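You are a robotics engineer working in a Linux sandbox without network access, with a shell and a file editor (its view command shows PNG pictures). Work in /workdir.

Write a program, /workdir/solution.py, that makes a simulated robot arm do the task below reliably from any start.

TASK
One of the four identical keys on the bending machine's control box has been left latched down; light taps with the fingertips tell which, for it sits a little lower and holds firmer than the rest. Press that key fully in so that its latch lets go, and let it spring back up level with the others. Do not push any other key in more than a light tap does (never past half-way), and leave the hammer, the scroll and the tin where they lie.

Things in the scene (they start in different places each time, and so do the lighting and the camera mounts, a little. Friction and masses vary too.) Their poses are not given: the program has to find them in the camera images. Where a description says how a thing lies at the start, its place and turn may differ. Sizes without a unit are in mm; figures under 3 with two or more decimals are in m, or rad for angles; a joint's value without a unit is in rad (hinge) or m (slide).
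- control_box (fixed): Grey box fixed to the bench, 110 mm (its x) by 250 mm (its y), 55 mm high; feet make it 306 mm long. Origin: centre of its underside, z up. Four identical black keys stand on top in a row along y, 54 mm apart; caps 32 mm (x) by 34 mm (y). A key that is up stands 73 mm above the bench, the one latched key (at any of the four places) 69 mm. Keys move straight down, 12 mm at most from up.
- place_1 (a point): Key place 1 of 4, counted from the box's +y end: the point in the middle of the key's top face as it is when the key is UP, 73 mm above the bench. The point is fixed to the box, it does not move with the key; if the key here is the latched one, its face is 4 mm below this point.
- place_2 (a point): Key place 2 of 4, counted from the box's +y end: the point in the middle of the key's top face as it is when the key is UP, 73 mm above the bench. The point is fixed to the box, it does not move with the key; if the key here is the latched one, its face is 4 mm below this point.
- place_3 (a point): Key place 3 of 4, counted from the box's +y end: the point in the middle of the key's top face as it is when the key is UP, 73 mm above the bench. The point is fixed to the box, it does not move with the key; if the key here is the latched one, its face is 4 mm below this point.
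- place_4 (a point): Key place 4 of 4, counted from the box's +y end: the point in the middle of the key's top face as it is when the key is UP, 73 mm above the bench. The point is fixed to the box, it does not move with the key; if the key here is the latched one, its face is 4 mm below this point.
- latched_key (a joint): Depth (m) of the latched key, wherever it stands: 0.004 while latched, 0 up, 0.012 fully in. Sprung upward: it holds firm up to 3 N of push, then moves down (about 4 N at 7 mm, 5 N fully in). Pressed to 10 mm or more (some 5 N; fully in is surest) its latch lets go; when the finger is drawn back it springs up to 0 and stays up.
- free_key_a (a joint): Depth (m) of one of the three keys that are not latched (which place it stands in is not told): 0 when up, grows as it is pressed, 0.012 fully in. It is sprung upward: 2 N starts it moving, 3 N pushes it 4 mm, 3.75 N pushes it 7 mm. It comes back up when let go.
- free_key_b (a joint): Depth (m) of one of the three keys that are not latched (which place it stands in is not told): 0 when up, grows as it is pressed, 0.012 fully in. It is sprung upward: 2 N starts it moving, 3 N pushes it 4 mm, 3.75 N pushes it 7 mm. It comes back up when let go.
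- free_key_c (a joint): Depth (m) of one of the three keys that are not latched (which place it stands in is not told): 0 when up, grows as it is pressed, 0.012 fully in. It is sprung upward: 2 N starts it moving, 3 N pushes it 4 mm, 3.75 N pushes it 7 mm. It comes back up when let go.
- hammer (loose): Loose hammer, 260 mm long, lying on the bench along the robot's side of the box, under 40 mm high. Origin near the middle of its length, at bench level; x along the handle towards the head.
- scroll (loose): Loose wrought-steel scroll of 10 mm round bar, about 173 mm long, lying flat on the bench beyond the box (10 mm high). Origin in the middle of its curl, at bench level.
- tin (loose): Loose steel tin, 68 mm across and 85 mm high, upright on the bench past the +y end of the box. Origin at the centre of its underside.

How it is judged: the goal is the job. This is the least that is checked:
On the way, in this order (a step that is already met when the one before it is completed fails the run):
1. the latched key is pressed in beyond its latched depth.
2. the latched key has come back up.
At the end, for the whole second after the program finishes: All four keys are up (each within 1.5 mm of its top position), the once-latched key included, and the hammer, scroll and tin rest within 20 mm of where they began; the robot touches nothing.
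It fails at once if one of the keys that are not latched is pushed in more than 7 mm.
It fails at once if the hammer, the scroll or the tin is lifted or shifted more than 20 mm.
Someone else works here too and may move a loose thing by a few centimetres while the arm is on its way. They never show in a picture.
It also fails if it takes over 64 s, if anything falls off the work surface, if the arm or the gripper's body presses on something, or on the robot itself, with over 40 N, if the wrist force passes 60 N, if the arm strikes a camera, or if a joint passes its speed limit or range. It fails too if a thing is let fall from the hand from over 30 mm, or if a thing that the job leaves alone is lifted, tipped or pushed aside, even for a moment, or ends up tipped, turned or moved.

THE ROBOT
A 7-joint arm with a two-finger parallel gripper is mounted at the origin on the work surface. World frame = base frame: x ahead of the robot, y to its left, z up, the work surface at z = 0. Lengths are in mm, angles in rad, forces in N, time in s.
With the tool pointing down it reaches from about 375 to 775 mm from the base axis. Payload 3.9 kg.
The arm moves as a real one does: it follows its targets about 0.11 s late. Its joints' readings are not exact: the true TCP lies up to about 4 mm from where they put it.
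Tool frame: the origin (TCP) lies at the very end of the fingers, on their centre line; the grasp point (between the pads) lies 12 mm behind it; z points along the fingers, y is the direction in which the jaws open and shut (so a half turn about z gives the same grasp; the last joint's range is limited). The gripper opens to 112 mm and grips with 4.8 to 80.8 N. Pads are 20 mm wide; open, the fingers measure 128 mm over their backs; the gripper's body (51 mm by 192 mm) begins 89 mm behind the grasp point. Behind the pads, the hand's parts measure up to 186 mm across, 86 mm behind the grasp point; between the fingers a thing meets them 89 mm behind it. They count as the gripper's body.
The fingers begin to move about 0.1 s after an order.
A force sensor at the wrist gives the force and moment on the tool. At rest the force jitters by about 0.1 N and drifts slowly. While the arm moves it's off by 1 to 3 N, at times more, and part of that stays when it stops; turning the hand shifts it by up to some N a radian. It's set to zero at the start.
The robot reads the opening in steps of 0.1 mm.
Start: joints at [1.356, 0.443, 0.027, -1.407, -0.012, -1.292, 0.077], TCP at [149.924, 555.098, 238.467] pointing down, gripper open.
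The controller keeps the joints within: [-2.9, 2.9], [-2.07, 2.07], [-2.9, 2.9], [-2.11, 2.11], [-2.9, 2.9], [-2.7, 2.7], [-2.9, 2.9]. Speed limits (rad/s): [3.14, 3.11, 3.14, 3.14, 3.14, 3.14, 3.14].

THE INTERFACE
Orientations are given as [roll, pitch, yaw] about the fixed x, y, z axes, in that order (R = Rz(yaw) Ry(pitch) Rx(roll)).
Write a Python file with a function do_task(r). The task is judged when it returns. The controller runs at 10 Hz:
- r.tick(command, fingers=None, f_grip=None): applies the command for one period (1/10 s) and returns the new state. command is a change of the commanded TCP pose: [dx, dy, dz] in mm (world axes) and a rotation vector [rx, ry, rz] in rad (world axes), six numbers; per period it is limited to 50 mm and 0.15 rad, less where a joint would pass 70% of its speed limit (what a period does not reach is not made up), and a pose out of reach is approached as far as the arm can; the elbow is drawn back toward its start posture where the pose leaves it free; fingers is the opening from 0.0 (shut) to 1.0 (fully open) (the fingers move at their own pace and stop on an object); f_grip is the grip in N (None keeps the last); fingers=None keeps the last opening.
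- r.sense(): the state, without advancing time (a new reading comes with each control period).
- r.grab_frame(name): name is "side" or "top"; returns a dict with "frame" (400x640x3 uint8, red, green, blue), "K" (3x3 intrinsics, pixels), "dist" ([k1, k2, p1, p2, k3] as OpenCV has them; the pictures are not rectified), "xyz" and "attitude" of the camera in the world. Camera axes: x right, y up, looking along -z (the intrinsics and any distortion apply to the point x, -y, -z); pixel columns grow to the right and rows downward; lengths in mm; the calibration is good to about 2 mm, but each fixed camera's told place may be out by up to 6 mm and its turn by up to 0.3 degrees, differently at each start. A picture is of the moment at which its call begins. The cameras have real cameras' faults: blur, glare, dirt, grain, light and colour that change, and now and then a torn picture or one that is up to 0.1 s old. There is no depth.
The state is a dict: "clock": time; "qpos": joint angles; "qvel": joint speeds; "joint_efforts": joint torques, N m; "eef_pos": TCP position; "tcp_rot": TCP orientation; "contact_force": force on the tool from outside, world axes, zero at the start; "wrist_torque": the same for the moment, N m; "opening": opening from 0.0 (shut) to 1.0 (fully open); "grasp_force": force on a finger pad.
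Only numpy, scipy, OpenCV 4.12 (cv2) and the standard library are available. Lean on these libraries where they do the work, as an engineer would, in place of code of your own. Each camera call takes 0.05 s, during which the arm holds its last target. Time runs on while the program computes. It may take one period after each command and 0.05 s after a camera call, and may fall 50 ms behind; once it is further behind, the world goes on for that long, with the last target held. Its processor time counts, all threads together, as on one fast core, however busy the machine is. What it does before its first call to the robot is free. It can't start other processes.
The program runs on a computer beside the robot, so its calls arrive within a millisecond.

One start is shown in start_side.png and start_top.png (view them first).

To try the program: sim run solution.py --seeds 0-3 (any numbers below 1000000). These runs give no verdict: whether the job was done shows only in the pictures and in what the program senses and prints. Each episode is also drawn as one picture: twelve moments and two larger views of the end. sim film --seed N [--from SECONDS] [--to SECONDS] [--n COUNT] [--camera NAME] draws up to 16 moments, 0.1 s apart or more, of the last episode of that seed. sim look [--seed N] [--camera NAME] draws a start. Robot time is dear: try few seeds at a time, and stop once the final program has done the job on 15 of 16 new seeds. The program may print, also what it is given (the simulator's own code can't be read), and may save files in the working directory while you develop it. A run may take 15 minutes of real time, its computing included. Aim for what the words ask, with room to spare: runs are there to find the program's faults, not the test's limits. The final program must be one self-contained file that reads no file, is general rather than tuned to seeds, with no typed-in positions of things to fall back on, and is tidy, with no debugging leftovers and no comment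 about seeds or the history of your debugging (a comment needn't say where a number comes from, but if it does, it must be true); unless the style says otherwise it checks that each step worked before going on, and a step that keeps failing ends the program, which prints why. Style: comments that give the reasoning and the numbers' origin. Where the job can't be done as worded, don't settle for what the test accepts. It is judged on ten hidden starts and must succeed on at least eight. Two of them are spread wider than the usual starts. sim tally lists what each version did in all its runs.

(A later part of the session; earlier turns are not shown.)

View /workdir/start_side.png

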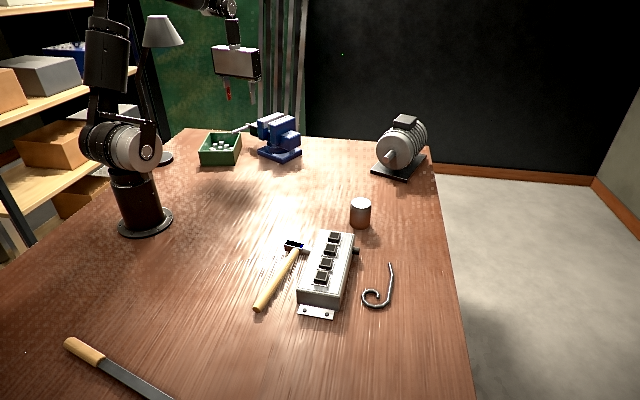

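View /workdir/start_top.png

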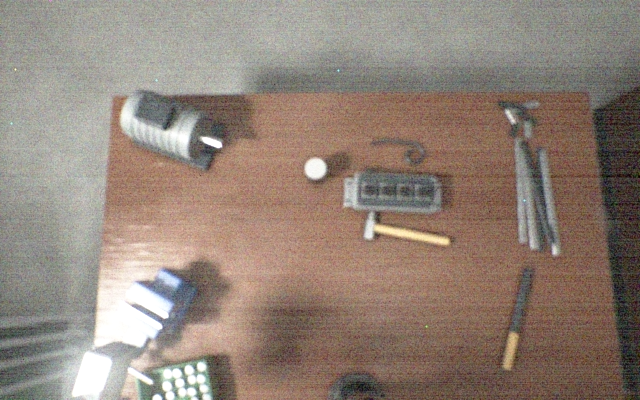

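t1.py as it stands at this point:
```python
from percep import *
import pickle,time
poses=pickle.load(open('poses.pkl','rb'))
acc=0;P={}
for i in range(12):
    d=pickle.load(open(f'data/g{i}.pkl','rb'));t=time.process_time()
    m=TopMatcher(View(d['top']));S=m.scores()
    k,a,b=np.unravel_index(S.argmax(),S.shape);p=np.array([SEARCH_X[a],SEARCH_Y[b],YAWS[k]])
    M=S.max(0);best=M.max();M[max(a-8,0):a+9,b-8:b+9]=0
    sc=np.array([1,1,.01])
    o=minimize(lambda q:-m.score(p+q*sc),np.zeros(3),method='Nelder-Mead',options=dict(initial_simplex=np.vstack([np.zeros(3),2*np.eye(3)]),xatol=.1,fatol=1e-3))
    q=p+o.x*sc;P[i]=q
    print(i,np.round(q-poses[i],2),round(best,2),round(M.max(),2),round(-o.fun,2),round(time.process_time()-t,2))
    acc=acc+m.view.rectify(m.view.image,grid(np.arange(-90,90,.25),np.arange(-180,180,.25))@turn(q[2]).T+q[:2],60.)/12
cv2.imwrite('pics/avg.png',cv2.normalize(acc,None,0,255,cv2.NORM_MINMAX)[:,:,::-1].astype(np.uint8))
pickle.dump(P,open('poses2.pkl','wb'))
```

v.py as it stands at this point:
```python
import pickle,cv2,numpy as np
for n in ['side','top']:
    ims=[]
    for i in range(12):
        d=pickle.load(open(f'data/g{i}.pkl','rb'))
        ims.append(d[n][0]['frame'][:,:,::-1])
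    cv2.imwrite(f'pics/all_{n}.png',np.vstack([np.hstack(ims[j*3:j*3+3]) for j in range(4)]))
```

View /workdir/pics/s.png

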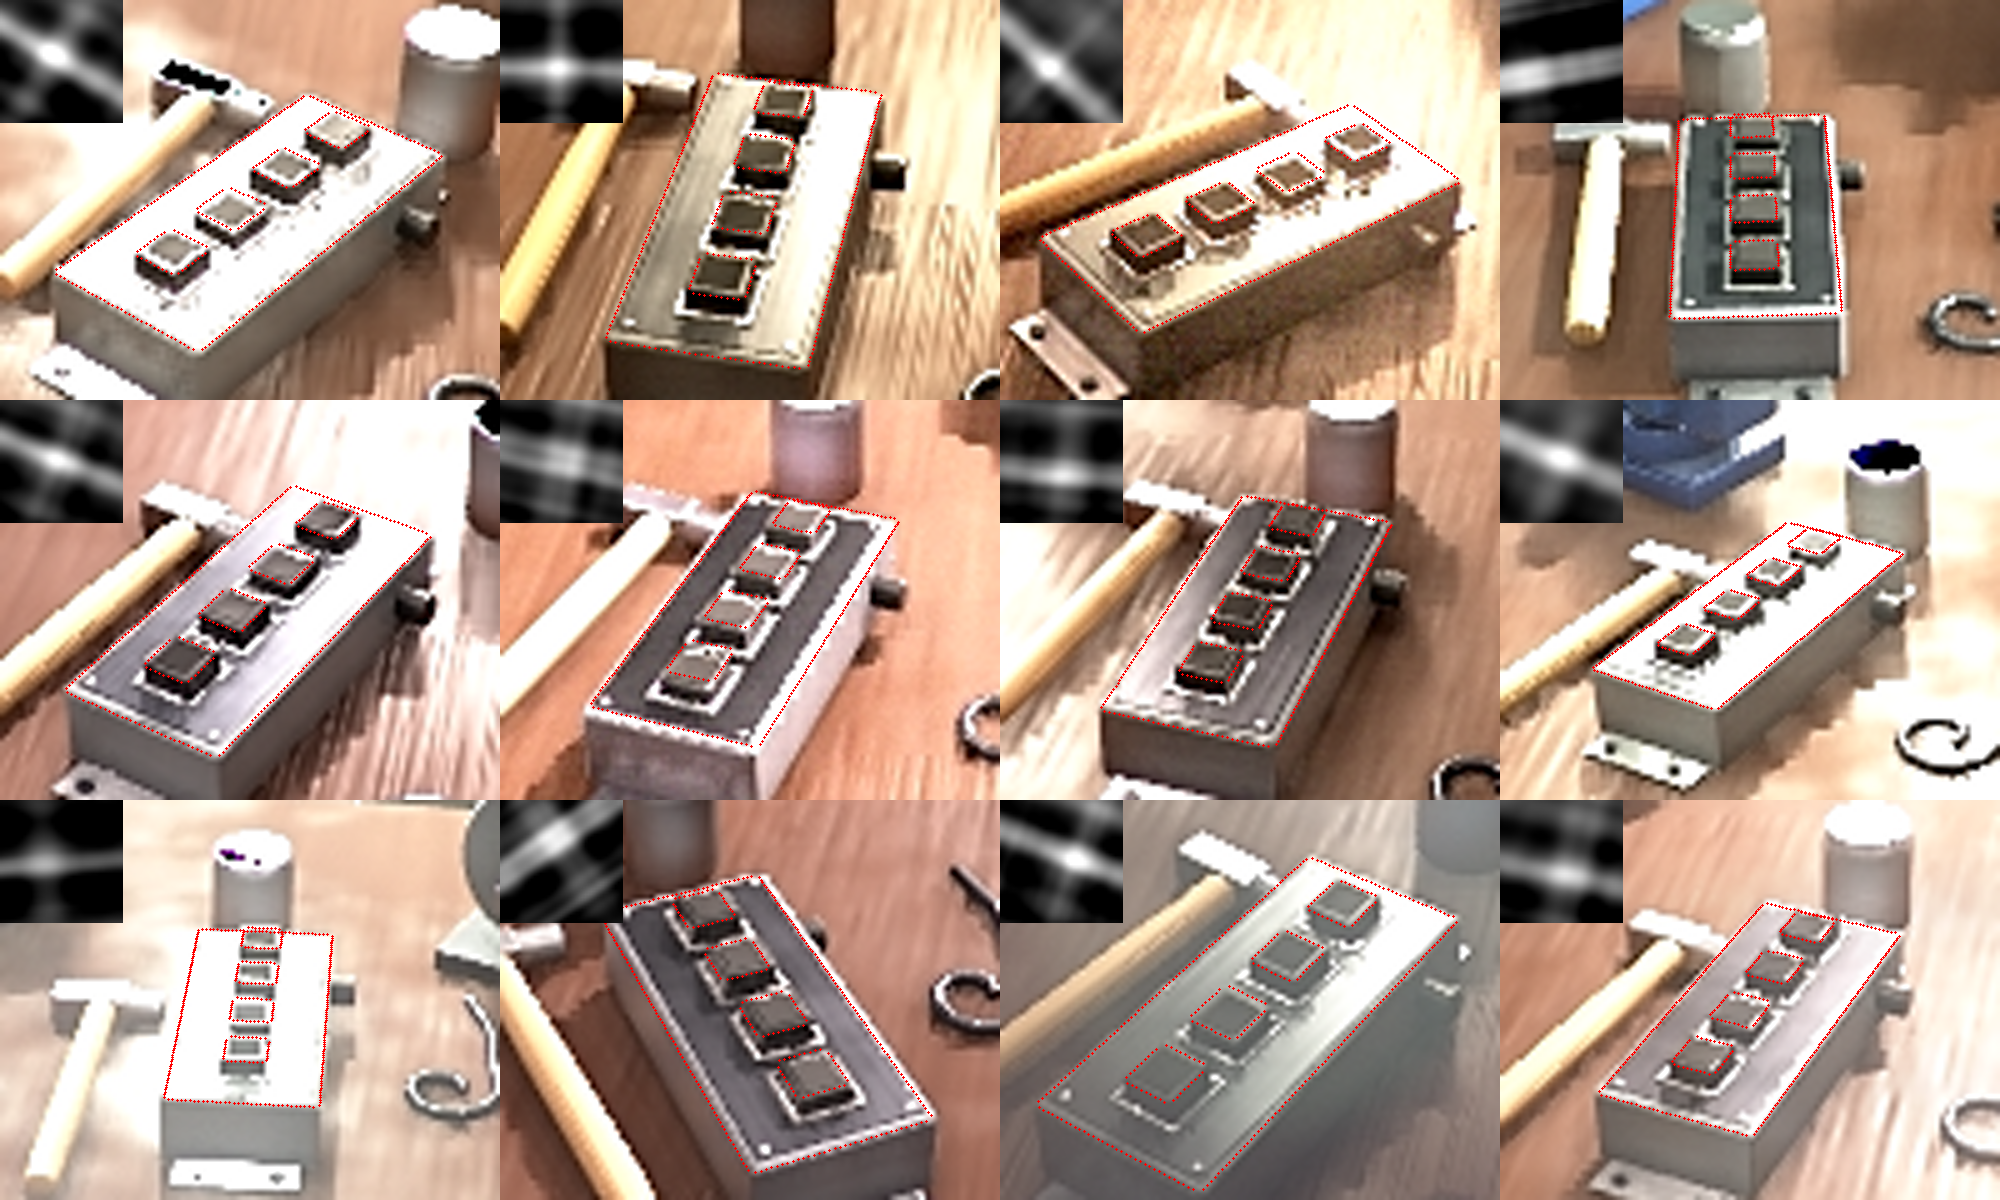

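```bash
cd /workdir; cat > solution.py <<'E'
"""Release the latched key on the bending machine's control box.

1. Find the box with both cameras; the four key places follow from its pose.
2. Tap every key with the shut fingertips. The latched key is met 4 mm lower
   than the rest. Only differences of height are used, because the arm's own
   height reading may be off by as much as that.
3. Press that key against its end stop and draw back.
4. Tap it again to make sure that it is level with the others, and withdraw.

The loose things need not be located, and it does not matter if they are moved:
the hand travels well above them and comes down only over the keys, where its
wide parts (98 mm or more behind the fingertips) stay far above the 85 mm tin.

Units: mm, rad, N, s.
"""
import cv2
import numpy as np
from scipy.ndimage import maximum_filter
from scipy.optimize import minimize
from scipy.spatial.transform import Rotation

# ---- The box, from the task description ------------------------------------
BOX_X, BOX_Y, BOX_Z = 110.0, 250.0, 55.0
CAP_X, CAP_Y = 32.0, 34.0
KEY_Y = 54.0 * np.array([1.5, 0.5, -0.5, -1.5])   # places 1 to 4 along the row
KEY_UP_Z = 73.0
LATCHED_DEPTH, RELEASE_DEPTH, FULL_DEPTH = 4.0, 10.0, 12.0
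TCP_ERROR = 4.0                  # worst error of the arm's position reading
TIME_LIMIT = 64.0

# ---- Its looks, read off rectified camera pictures -------------------------
RIM = 8.0                        # light border round the dark top panel
BEZEL_X, BEZEL_Y = 48.0, 46.0    # bright frame round each key
FACE_Z = 60.0                    # one plane for the panel (55) and the caps (73)

# ---- Looking ---------------------------------------------------------------
CELL = 3.0                       # about one pixel of either camera at the box
SEARCH_X = np.arange(200.0, 900.0, CELL)          # all the arm can reach ahead,
SEARCH_Y = np.arange(-780.0, 780.0, CELL)         # and some more
YAWS = np.radians(np.arange(-90.0, 90.0, 4.0))    # a half turn looks the same
SHOTS = 5                        # their median removes grain and torn pictures
# One sigma of a camera's told pose: half the stated worst (6 mm, 0.3 degrees).
CAMERA_SHIFT, CAMERA_TILT = 3.0, np.radians(0.15)
# The most those errors can part the two views (the side one is seen obliquely).
VIEWS_APART = 27.0

# ---- Moving and touching ---------------------------------------------------
PERIOD = 0.1
TRAVEL_Z = 230.0                 # about the start height, above the bench's clutter
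# After a reversal the joints stick and then catch up, over about 7 mm as
# measured. This height leaves that much run-up even with the worst TCP error.
HOVER_Z = KEY_UP_Z + TCP_ERROR + 8.0
TAP_STEP = 0.5                   # per period: resolves height 8 times finer than needed
# Between the sensor's scatter at tapping speed (measured: about 0.3 N) and the
# 2 N that it takes to start a free key moving.
TOUCH_FORCE = 1.1
LEVEL = 1.5                      # keys count as level within this (task description)
PRESS_STEP = 0.7                 # per period
STOP_FORCE = 9.0                 # the spring gives 5 N at most, so this is the end stop


class StepFailed(Exception):
    """A step did not work; the message says why."""


# ============================================================================
# Finding the box
# ============================================================================
def turn(yaw):
    c, s = np.cos(yaw), np.sin(yaw)
    return np.array([[c, -s], [s, c]])


def grid(xs, ys):
    return np.stack(np.meshgrid(xs, ys, indexing="ij"), axis=-1)


def blur(image, sigma):
    return cv2.GaussianBlur(image, (0, 0), sigma)


def inside(xy, size_x, size_y, y0=0.0):
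    """Anti-aliased mask of a rectangle centred at (0, y0) in the box's frame."""
    depth = np.minimum(size_x / 2 - abs(xy[..., 0]), size_y / 2 - abs(xy[..., 1] - y0))
    return np.clip(depth / CELL + 0.5, 0, 1).astype(np.float32)


def outline(xy, size_x, size_y, y0=0.0):
    """A rectangle's edges: positive on those facing x, negative on those facing y."""
    dx, dy = abs(xy[..., 0]) - size_x / 2, abs(xy[..., 1] - y0) - size_y / 2
    return (np.exp(-(dx / CELL) ** 2) * (dy < 0)
            - np.exp(-(dy / CELL) ** 2) * (dx < 0)).astype(np.float32)


class View:
    """One camera's picture, matched with a model of the box.

    The picture is resampled onto level planes, where a level feature of the box
    has its true size wherever the box stands. A subclass gives the planes'
    `heights`, the `features` of such a plan, and the `patterns` they should show.
    """

    def __init__(self, robot):
        shots = [robot.grab_frame(self.name) for _ in range(SHOTS)]
        self.image = np.median([s["frame"] for s in shots], axis=0).astype(np.float32)
        self.K, self.dist = np.array(shots[0]["K"]), np.array(shots[0]["dist"])
        self.xyz = np.array(shots[0]["xyz"])
        # The told axes have y up and z backward; the lens model has both reversed.
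        self.axes = Rotation.from_euler("xyz", shots[0]["attitude"]).as_matrix() * [1, -1, -1]

    def plan(self, xy, z):
        """The picture sampled at the world points `xy` on the plane at height z."""
        # OpenCV's lens model, written out: projectPoints would also compute a
        # Jacobian for each of the many points, and computing time counts.
        cam = (np.dstack([xy, np.full(xy.shape[:2], z)]) - self.xyz) @ self.axes
        x, y = cam[..., 0] / cam[..., 2], cam[..., 1] / cam[..., 2]
        k1, k2, p1, p2, k3 = self.dist
        r2 = np.minimum(x * x + y * y, 1.5)      # the polynomial folds back outside the picture
        radial = 1 + r2 * (k1 + r2 * (k2 + r2 * k3))
        u = self.K[0, 0] * (x * radial + 2 * p1 * x * y + p2 * (r2 + 2 * x * x)) + self.K[0, 2]
        v = self.K[1, 1] * (y * radial + 2 * p2 * x * y + p1 * (r2 + 2 * y * y)) + self.K[1, 2]
        return cv2.remap(self.image, u.astype(np.float32), v.astype(np.float32),
                         cv2.INTER_LINEAR, borderMode=cv2.BORDER_REPLICATE)

    def search(self):
        """The match's score for every yaw, x and y of the search grid."""
        bench = grid(SEARCH_X, SEARCH_Y)
        features = [self.features(self.plan(bench, z)) for z in self.heights]
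        patch = grid(*[CELL * np.arange(-50, 51)] * 2)       # holds the box at any yaw
        return np.array([
            sum(cv2.filter2D(feature(yaw), -1, pattern)
                for feature, pattern in zip(features, self.patterns(patch @ turn(yaw))))
            for yaw in YAWS])

    def refine(self, pose):
        """The best pose (x, y, yaw) next to `pose`, and its score."""
        local = grid(CELL * np.arange(-30, 31), CELL * np.arange(-54, 55))
        patterns = self.patterns(local)
        unit = np.array([1.0, 1.0, 0.01])        # 0.01 rad moves the box's ends about 1 mm

        def cost(step):
            x, y, yaw = pose + step * unit
            xy = local @ turn(yaw).T + (x, y)
            return -sum(float((self.features(self.plan(xy, z))(0.0) * pattern).sum())
                        for z, pattern in zip(self.heights, patterns))

        best = minimize(cost, np.zeros(3), method="Nelder-Mead", options={
            "initial_simplex": np.vstack([np.zeros(3), 2 * np.eye(3)]),
            "xatol": 0.2, "fatol": 1e-3, "maxfev": 100})
        return pose + best.x * unit, -best.fun

    def weight(self, xy):
        """Inverse covariance of a place on the box's top as this camera tells it."""
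        ray = np.append(xy, BOX_Z) - self.xyz
        variance = CAMERA_SHIFT ** 2 + (CAMERA_TILT * np.linalg.norm(ray)) ** 2
        ray /= np.linalg.norm(ray)
        # Only what is square to the line of sight is measured.
        return (np.eye(2) - np.outer(ray[:2], ray[:2])) / variance


class TopView(View):
    """From above the picture is blurred, but the lights and darks are dependable."""
    name = "top"
    heights = (FACE_Z,)
    min_score = 0.55

    @staticmethod
    def features(plan):
        # Without red, the grey box stands out best from the brown bench. Band-pass
        # and local scaling take out shading and glare; the floor of 2 grey levels
        # keeps blank patches from being blown up.
        grey = plan[..., 1:].mean(axis=2)
        detail = blur(grey, 0.7) - blur(grey, 4.0)
        detail /= np.sqrt(blur(detail * detail, 8.0) + 2.0 ** 2)
        return lambda yaw: detail

    @staticmethod
    def patterns(xy):
        # Rough steps of brightness: bench to rim to panel, panel to bezel to cap.
        face = 0.6 * inside(xy, BOX_X, BOX_Y) - 0.5 * inside(xy, BOX_X - 2 * RIM, BOX_Y - 2 * RIM)
        for y in KEY_Y:
            face += 0.4 * inside(xy, BEZEL_X, BEZEL_Y, y) - 0.55 * inside(xy, CAP_X, CAP_Y, y)
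        face = blur(face, 1.3)                   # the lens's blur
        window = inside(xy, BOX_X + 4 * CELL, BOX_Y + 2 * CELL)
        face = (face - blur(face, 4.0)) * window
        # Scaled so that the score is close to a correlation coefficient.
        return [face / (np.linalg.norm(face) * np.sqrt(window.sum()))]


class SideView(View):
    """From the side glare can turn the panel white, so only edge directions are used."""
    name = "side"
    heights = (BOX_Z, KEY_UP_Z - LATCHED_DEPTH / 4)          # the caps' mean height
    min_score = 0.25

    @staticmethod
    def features(plan):
        # The structure tensor over the edge energy: +1 on a clear edge that faces
        # the box's x, -1 on one that faces its y, whichever side is the brighter.
        gx, gy = np.gradient(blur(plan, 0.6), axis=(0, 1))
        xx, yy, xy = (cv2.transform(a * b, np.full((1, 3), 1 / 3))
                      for a, b in ((gx, gx), (gy, gy), (gx, gy)))
        energy = xx + yy + 0.5 * blur(xx + yy, 4.0) + 2.0 ** 2
        c, s = (xx - yy) / energy, 2 * xy / energy
        return lambda yaw: c * float(np.cos(2 * yaw)) + s * float(np.sin(2 * yaw))

    @staticmethod
    def patterns(xy):
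        # The corners are rounded, so the edges show a little inside the full sizes.
        lid = outline(xy, BOX_X - 4, BOX_Y - 4)
        caps = sum(outline(xy, CAP_X - 2, CAP_Y - 2, y) for y in KEY_Y)
        total = abs(lid).sum() + abs(caps).sum()
        return [lid / total, caps / total]


def look_for_box(robot):
    """One look with both cameras: the box's pose (x, y, yaw)."""
    views = [TopView(robot), SideView(robot)]
    scores = [view.search() for view in views]
    # Each view may lie up to half of VIEWS_APART from the place they agree on.
    slack = int(np.ceil(VIEWS_APART / 2 / CELL))
    joint = sum(maximum_filter(s, size=(1, 2 * slack + 1, 2 * slack + 1)) for s in scores)
    k, i, j = np.unravel_index(joint.argmax(), joint.shape)
    i, j = max(i - slack, 0), max(j - slack, 0)

    poses, weights = [], []
    for view, score in zip(views, scores):
        near = score[k, i:i + 2 * slack + 1, j:j + 2 * slack + 1]
        di, dj = np.unravel_index(near.argmax(), near.shape)
        pose, match = view.refine(np.array([SEARCH_X[i + di], SEARCH_Y[j + dj], YAWS[k]]))
        print(f"{view.name} camera: box at ({pose[0]:.1f}, {pose[1]:.1f}), "
              f"yaw {pose[2]:.3f}, match {match:.2f}")
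        if match >= view.min_score:
            poses.append(pose)
            weights.append(view.weight(pose[:2]))
    if not poses:
        raise StepFailed("neither camera shows the control box clearly")
    xy = np.linalg.solve(sum(weights), sum(w @ p[:2] for w, p in zip(weights, poses)))
    return np.append(xy, np.mean([p[2] for p in poses]))


# ============================================================================
# Moving and touching
# ============================================================================
class Hand:
    """The shut gripper, pointing down. Commands are increments, so the target is kept here."""

    def __init__(self, robot):
        self.robot = robot
        self.state = robot.sense()
        self.resync()

    @property
    def position(self):
        return np.array(self.state["eef_pos"], dtype=float)

    @property
    def push(self):
        """Upward force on the fingers, with the sensor's offset still in it."""
        return self.state["contact_force"][2]

    def resync(self):
        self.target = self.position
        self.attitude = Rotation.from_euler("xyz", self.state["tcp_rot"])

    def step(self, shift=(0.0, 0.0, 0.0), spin=(0.0, 0.0, 0.0)):
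        self.state = self.robot.tick([*shift, *spin], fingers=0.0, f_grip=20.0)
        self.target = self.target + shift
        self.attitude = Rotation.from_rotvec(spin) * self.attitude

    def rest(self, periods):
        """Hold the target; returns the median push meanwhile."""
        pushes = []
        for _ in range(periods):
            self.step()
            pushes.append(self.push)
        return float(np.median(pushes))

    def glide(self, goal, attitude=None, speed=150.0):
        """A smooth move at mean `speed`, curving round the base to keep clear of it."""
        def polar(p):
            return np.array([np.hypot(p[0], p[1]), np.arctan2(p[1], p[0]), p[2]])

        start, end = polar(self.target), polar(goal)
        spin = np.zeros(3) if attitude is None else (attitude * self.attitude.inv()).as_rotvec()
        # Turning at 0.7 rad/s on average stays well within 0.15 rad a period.
        seconds = max(np.linalg.norm(goal - self.target) / speed, np.linalg.norm(spin) / 0.7, 0.5)
        u = np.linspace(0, 1, int(np.ceil(seconds / PERIOD)) + 1)
        u = u * u * (3 - 2 * u)
        for done, share in zip(u[1:], np.diff(u)):
            radius, bearing, z = start + done * (end - start)
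            point = np.array([radius * np.cos(bearing), radius * np.sin(bearing), z])
            self.step(point - self.target, spin * share)

    def go_to(self, xy, z, attitude=None, speed=150.0):
        """Glide to a place and check that the hand got there."""
        goal = np.append(xy, z)
        for _ in range(3):
            self.glide(goal, attitude, speed)
            self.rest(3)                         # the arm follows 0.11 s late
            # Joint friction holds the arm a few millimetres off its target at times.
            if np.linalg.norm(self.position - goal) < 5.0:
                return
            self.rest(5)
            if np.linalg.norm(self.position - goal) < 5.0:
                return
            self.resync()                        # a part of the commands was cut off
        raise StepFailed(f"the arm cannot reach {np.round(goal)}")

    def rise(self, z=HOVER_Z):
        """Straight up, so as not to drag over a key."""
        self.glide(np.append(self.target[:2], max(z, self.target[2])))

    def touch_down(self, floor):
        """Creep down until the fingertips meet something.

        Returns the height of contact and the sensor's reading just before it.
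        The sensor's offset wanders with every move, so contact is judged against
        the readings of the last moments, and has to last when the arm halts.
        """
        free = [self.rest(1) for _ in range(3)]
        # The arm may stick and lag, so the command is allowed a little further.
        while self.position[2] > floor and self.target[2] > floor - 5.0:
            self.step((0.0, 0.0, -TAP_STEP))
            zero = float(np.median(free[-9:]))
            if self.push - zero < TOUCH_FORCE:
                free.append(self.push)
                continue
            height = self.position[2]
            if self.rest(3) - zero >= TOUCH_FORCE:
                return height, zero
        raise StepFailed(f"the fingertips met no key at {np.round(self.target[:2])}")


def tap(hand, place):
    """Tap the key at `place` lightly; returns the height at which it was met."""
    hand.go_to(place, HOVER_Z)
    try:
        # No key's face can be read lower than this, so there is no point going on.
        height, _ = hand.touch_down(KEY_UP_Z - LATCHED_DEPTH - TCP_ERROR - LEVEL)
    finally:
        hand.rise()
    return height


def find_latched_key(hand, places):
    """Tap all four keys: the latched key's index and the height of a key that is up."""
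    heights = np.array([tap(hand, place) for place in places])
    print("keys met at heights", np.round(heights, 1))
    low = int(heights.argmin())
    others = np.delete(heights, low)
    up = float(np.median(others))
    # Pressing a wrong key would be fatal, so anything but the clear pattern of
    # three keys level and one about 4 mm lower is refused.
    if (abs(others - up).max() > LEVEL or others.min() - heights[low] < LATCHED_DEPTH / 2
            or up - heights[low] > LATCHED_DEPTH + LEVEL):
        raise StepFailed("the taps do not show three keys up and one latched")
    return low, up


def release_key(hand, place, up):
    """Press the key at `place` to its end stop, let it go, and check that it came up."""
    hand.go_to(place, HOVER_Z)
    try:
        height, zero = hand.touch_down(up - LATCHED_DEPTH - 2 * LEVEL)
        if up - height < LEVEL:
            print("the key is up")
            return
        # The arm gives under load, so the command has to go somewhat past the stop.
        while hand.push - zero < STOP_FORCE and hand.target[2] > up - FULL_DEPTH - 6.0:
            hand.step((0.0, 0.0, -PRESS_STEP))
        force = hand.rest(3) - zero
        print(f"pressed {up - hand.position[2]:.1f} mm in, with {force:.1f} N")
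        hand.glide(np.append(place, HOVER_Z), speed=25.0)    # the key follows the fingers up
    finally:
        hand.rise()
    sunk = up - tap(hand, place)
    print(f"the key now stands {sunk:.1f} mm below the others")
    if abs(sunk) > LEVEL:
        raise StepFailed("the key has not come up level with the others")


# ============================================================================
# The job
# ============================================================================
def attempt(robot, tries, seconds, action, *args):
    """Run a step that takes about `seconds`; repeat it on failure while tries and time last."""
    for left in reversed(range(tries)):
        try:
            return action(*args)
        except StepFailed as why:
            # 3 s are kept for withdrawing the hand.
            if not left or robot.sense()["clock"] + seconds + 3.0 > TIME_LIMIT:
                raise
            print(f"{why}; trying again")


def do_task(r):
    hand = Hand(r)
    try:
        x, y, yaw = attempt(r, 3, 3.0, look_for_box, r)
        places = [turn(yaw) @ (0.0, key_y) + (x, y) for key_y in KEY_Y]
        # The shut fingertips measure 20 by 16 mm. The narrow way goes along the
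        # row, which leaves 29 mm between them and the neighbouring keys.
        down = Rotation.from_euler("xyz", [np.pi, 0.0, yaw])
        hand.go_to(places[0], TRAVEL_Z, down, speed=250.0)
        if hand.state["opening"] > 0.03:
            raise StepFailed("the fingers did not shut")
        latched, up = attempt(r, 2, 30.0, find_latched_key, hand, places)
        print(f"the latched key is at place {latched + 1}")
        attempt(r, 3, 13.0, release_key, hand, places[latched], up)
        print("done: all four keys are up")
    except StepFailed as why:
        print(f"giving up: {why}")
    hand.rise(HOVER_Z + 60.0)
    hand.rest(3)
E
cat > t3.py <<'E'
from solution import *
import pickle,time,glob,sys
class R:
    def __init__(s,d):s.d=d;s.i=0
    def grab_frame(s,n):s.i+=1;return s.d[n][s.i%5]
for i in range(12):
    d=pickle.load(open(f'data/g{i}.pkl','rb'));t=time.process_time()
    p=look_for_box(R(d));t=time.process_time()-t;o=[]
    for V in (TopView,SideView):
        S=V(R(d)).search().max(0);a=int((p[0]-SEARCH_X[0])/3);b=int((p[1]-SEARCH_Y[0])/3)
        n=S[a-8:a+9,b-8:b+9].max();S[a-8:a+9,b-8:b+9]=0;f=S.max();S[max(a-40,0):a+41,b-40:b+41]=0;o+=[n,f,S.max()]
    print('   ',i,np.round(p,2),round(t,2),np.round(o,2))
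E
python3 t3.py
```

```text
top camera: box at (668.4, 13.2), yaw -0.536, match 0.84
side camera: box at (664.8, 8.7), yaw -0.528, match 0.59
    0 [ 6.6643e+02  1.1870e+01 -5.3000e-01] 1.03 [0.82 0.53 0.39 0.59 0.34 0.3 ]
top camera: box at (561.8, -52.4), yaw -0.023, match 0.82
side camera: box at (564.9, -54.5), yaw -0.022, match 0.51
    1 [ 5.6338e+02 -5.3000e+01 -2.0000e-02] 0.98 [0.79 0.5  0.36 0.49 0.33 0.29]
top camera: box at (630.5, 6.3), yaw -0.749, match 0.82
side camera: box at (633.4, -0.2), yaw -0.738, match 0.55
    2 [631.82   4.46  -0.74] 1.03 [0.79 0.5  0.36 0.54 0.4  0.25]
top camera: box at (544.6, 177.5), yaw 0.169, match 0.77
side camera: box at (553.0, 155.9), yaw 0.169, match 0.46
    3 [5.4759e+02 1.7292e+02 1.7000e-01] 1.01 [0.74 0.51 0.36 0.43 0.37 0.25]
top camera: box at (559.9, 6.0), yaw -0.385, match 0.87
side camera: box at (558.7, 3.2), yaw -0.377, match 0.52
    4 [ 5.5917e+02  5.0700e+00 -3.8000e-01] 1.07 [0.86 0.58 0.37 0.5  0.34 0.26]
top camera: box at (545.6, 39.5), yaw -0.222, match 0.86
side camera: box at (548.0, 42.7), yaw -0.226, match 0.40
    5 [ 5.4693e+02  4.0460e+01 -2.2000e-01] 1.0 [0.82 0.5  0.37 0.39 0.27 0.24]
top camera: box at (507.2, 29.1), yaw -0.081, match 0.84
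side camera: box at (514.2, 29.0), yaw -0.084, match 0.46
    6 [ 5.1066e+02  2.9490e+01 -8.0000e-02] 0.97 [0.78 0.49 0.37 0.42 0.3  0.26]
top camera: box at (445.1, 237.6), yaw -0.395, match 0.87
side camera: box at (443.1, 238.3), yaw -0.391, match 0.52
    7 [ 4.4424e+02  2.3761e+02 -3.9000e-01] 0.98 [0.84 0.51 0.35 0.51 0.38 0.3 ]
top camera: box at (586.6, 282.0), yaw 0.081, match 0.84
side camera: box at (587.7, 273.0), yaw 0.093, match 0.38
    8 [5.8671e+02 2.8022e+02 9.0000e-02] 0.97 [0.81 0.52 0.37 0.36 0.3  0.3 ]
top camera: box at (586.5, -47.5), yaw 0.608, match 0.88
side camera: box at (575.9, -49.3), yaw 0.616, match 0.48
    9 [580.84 -48.5    0.61] 1.0 [0.83 0.55 0.35 0.46 0.29 0.24]
top camera: box at (546.8, -145.4), yaw -0.362, match 0.78
side camera: box at (545.5, -139.5), yaw -0.358, match 0.56
    10 [ 5.4636e+02 -1.4316e+02 -3.6000e-01] 0.94 [0.73 0.51 0.33 0.51 0.33 0.22]
top camera: box at (514.3, 90.8), yaw -0.227, match 0.78
side camera: box at (520.7, 91.8), yaw -0.210, match 0.46
    11 [ 5.1747e+02  9.1430e+01 -2.2000e-01] 0.98 [0.75 0.47 0.36 0.42 0.3  0.27]
```

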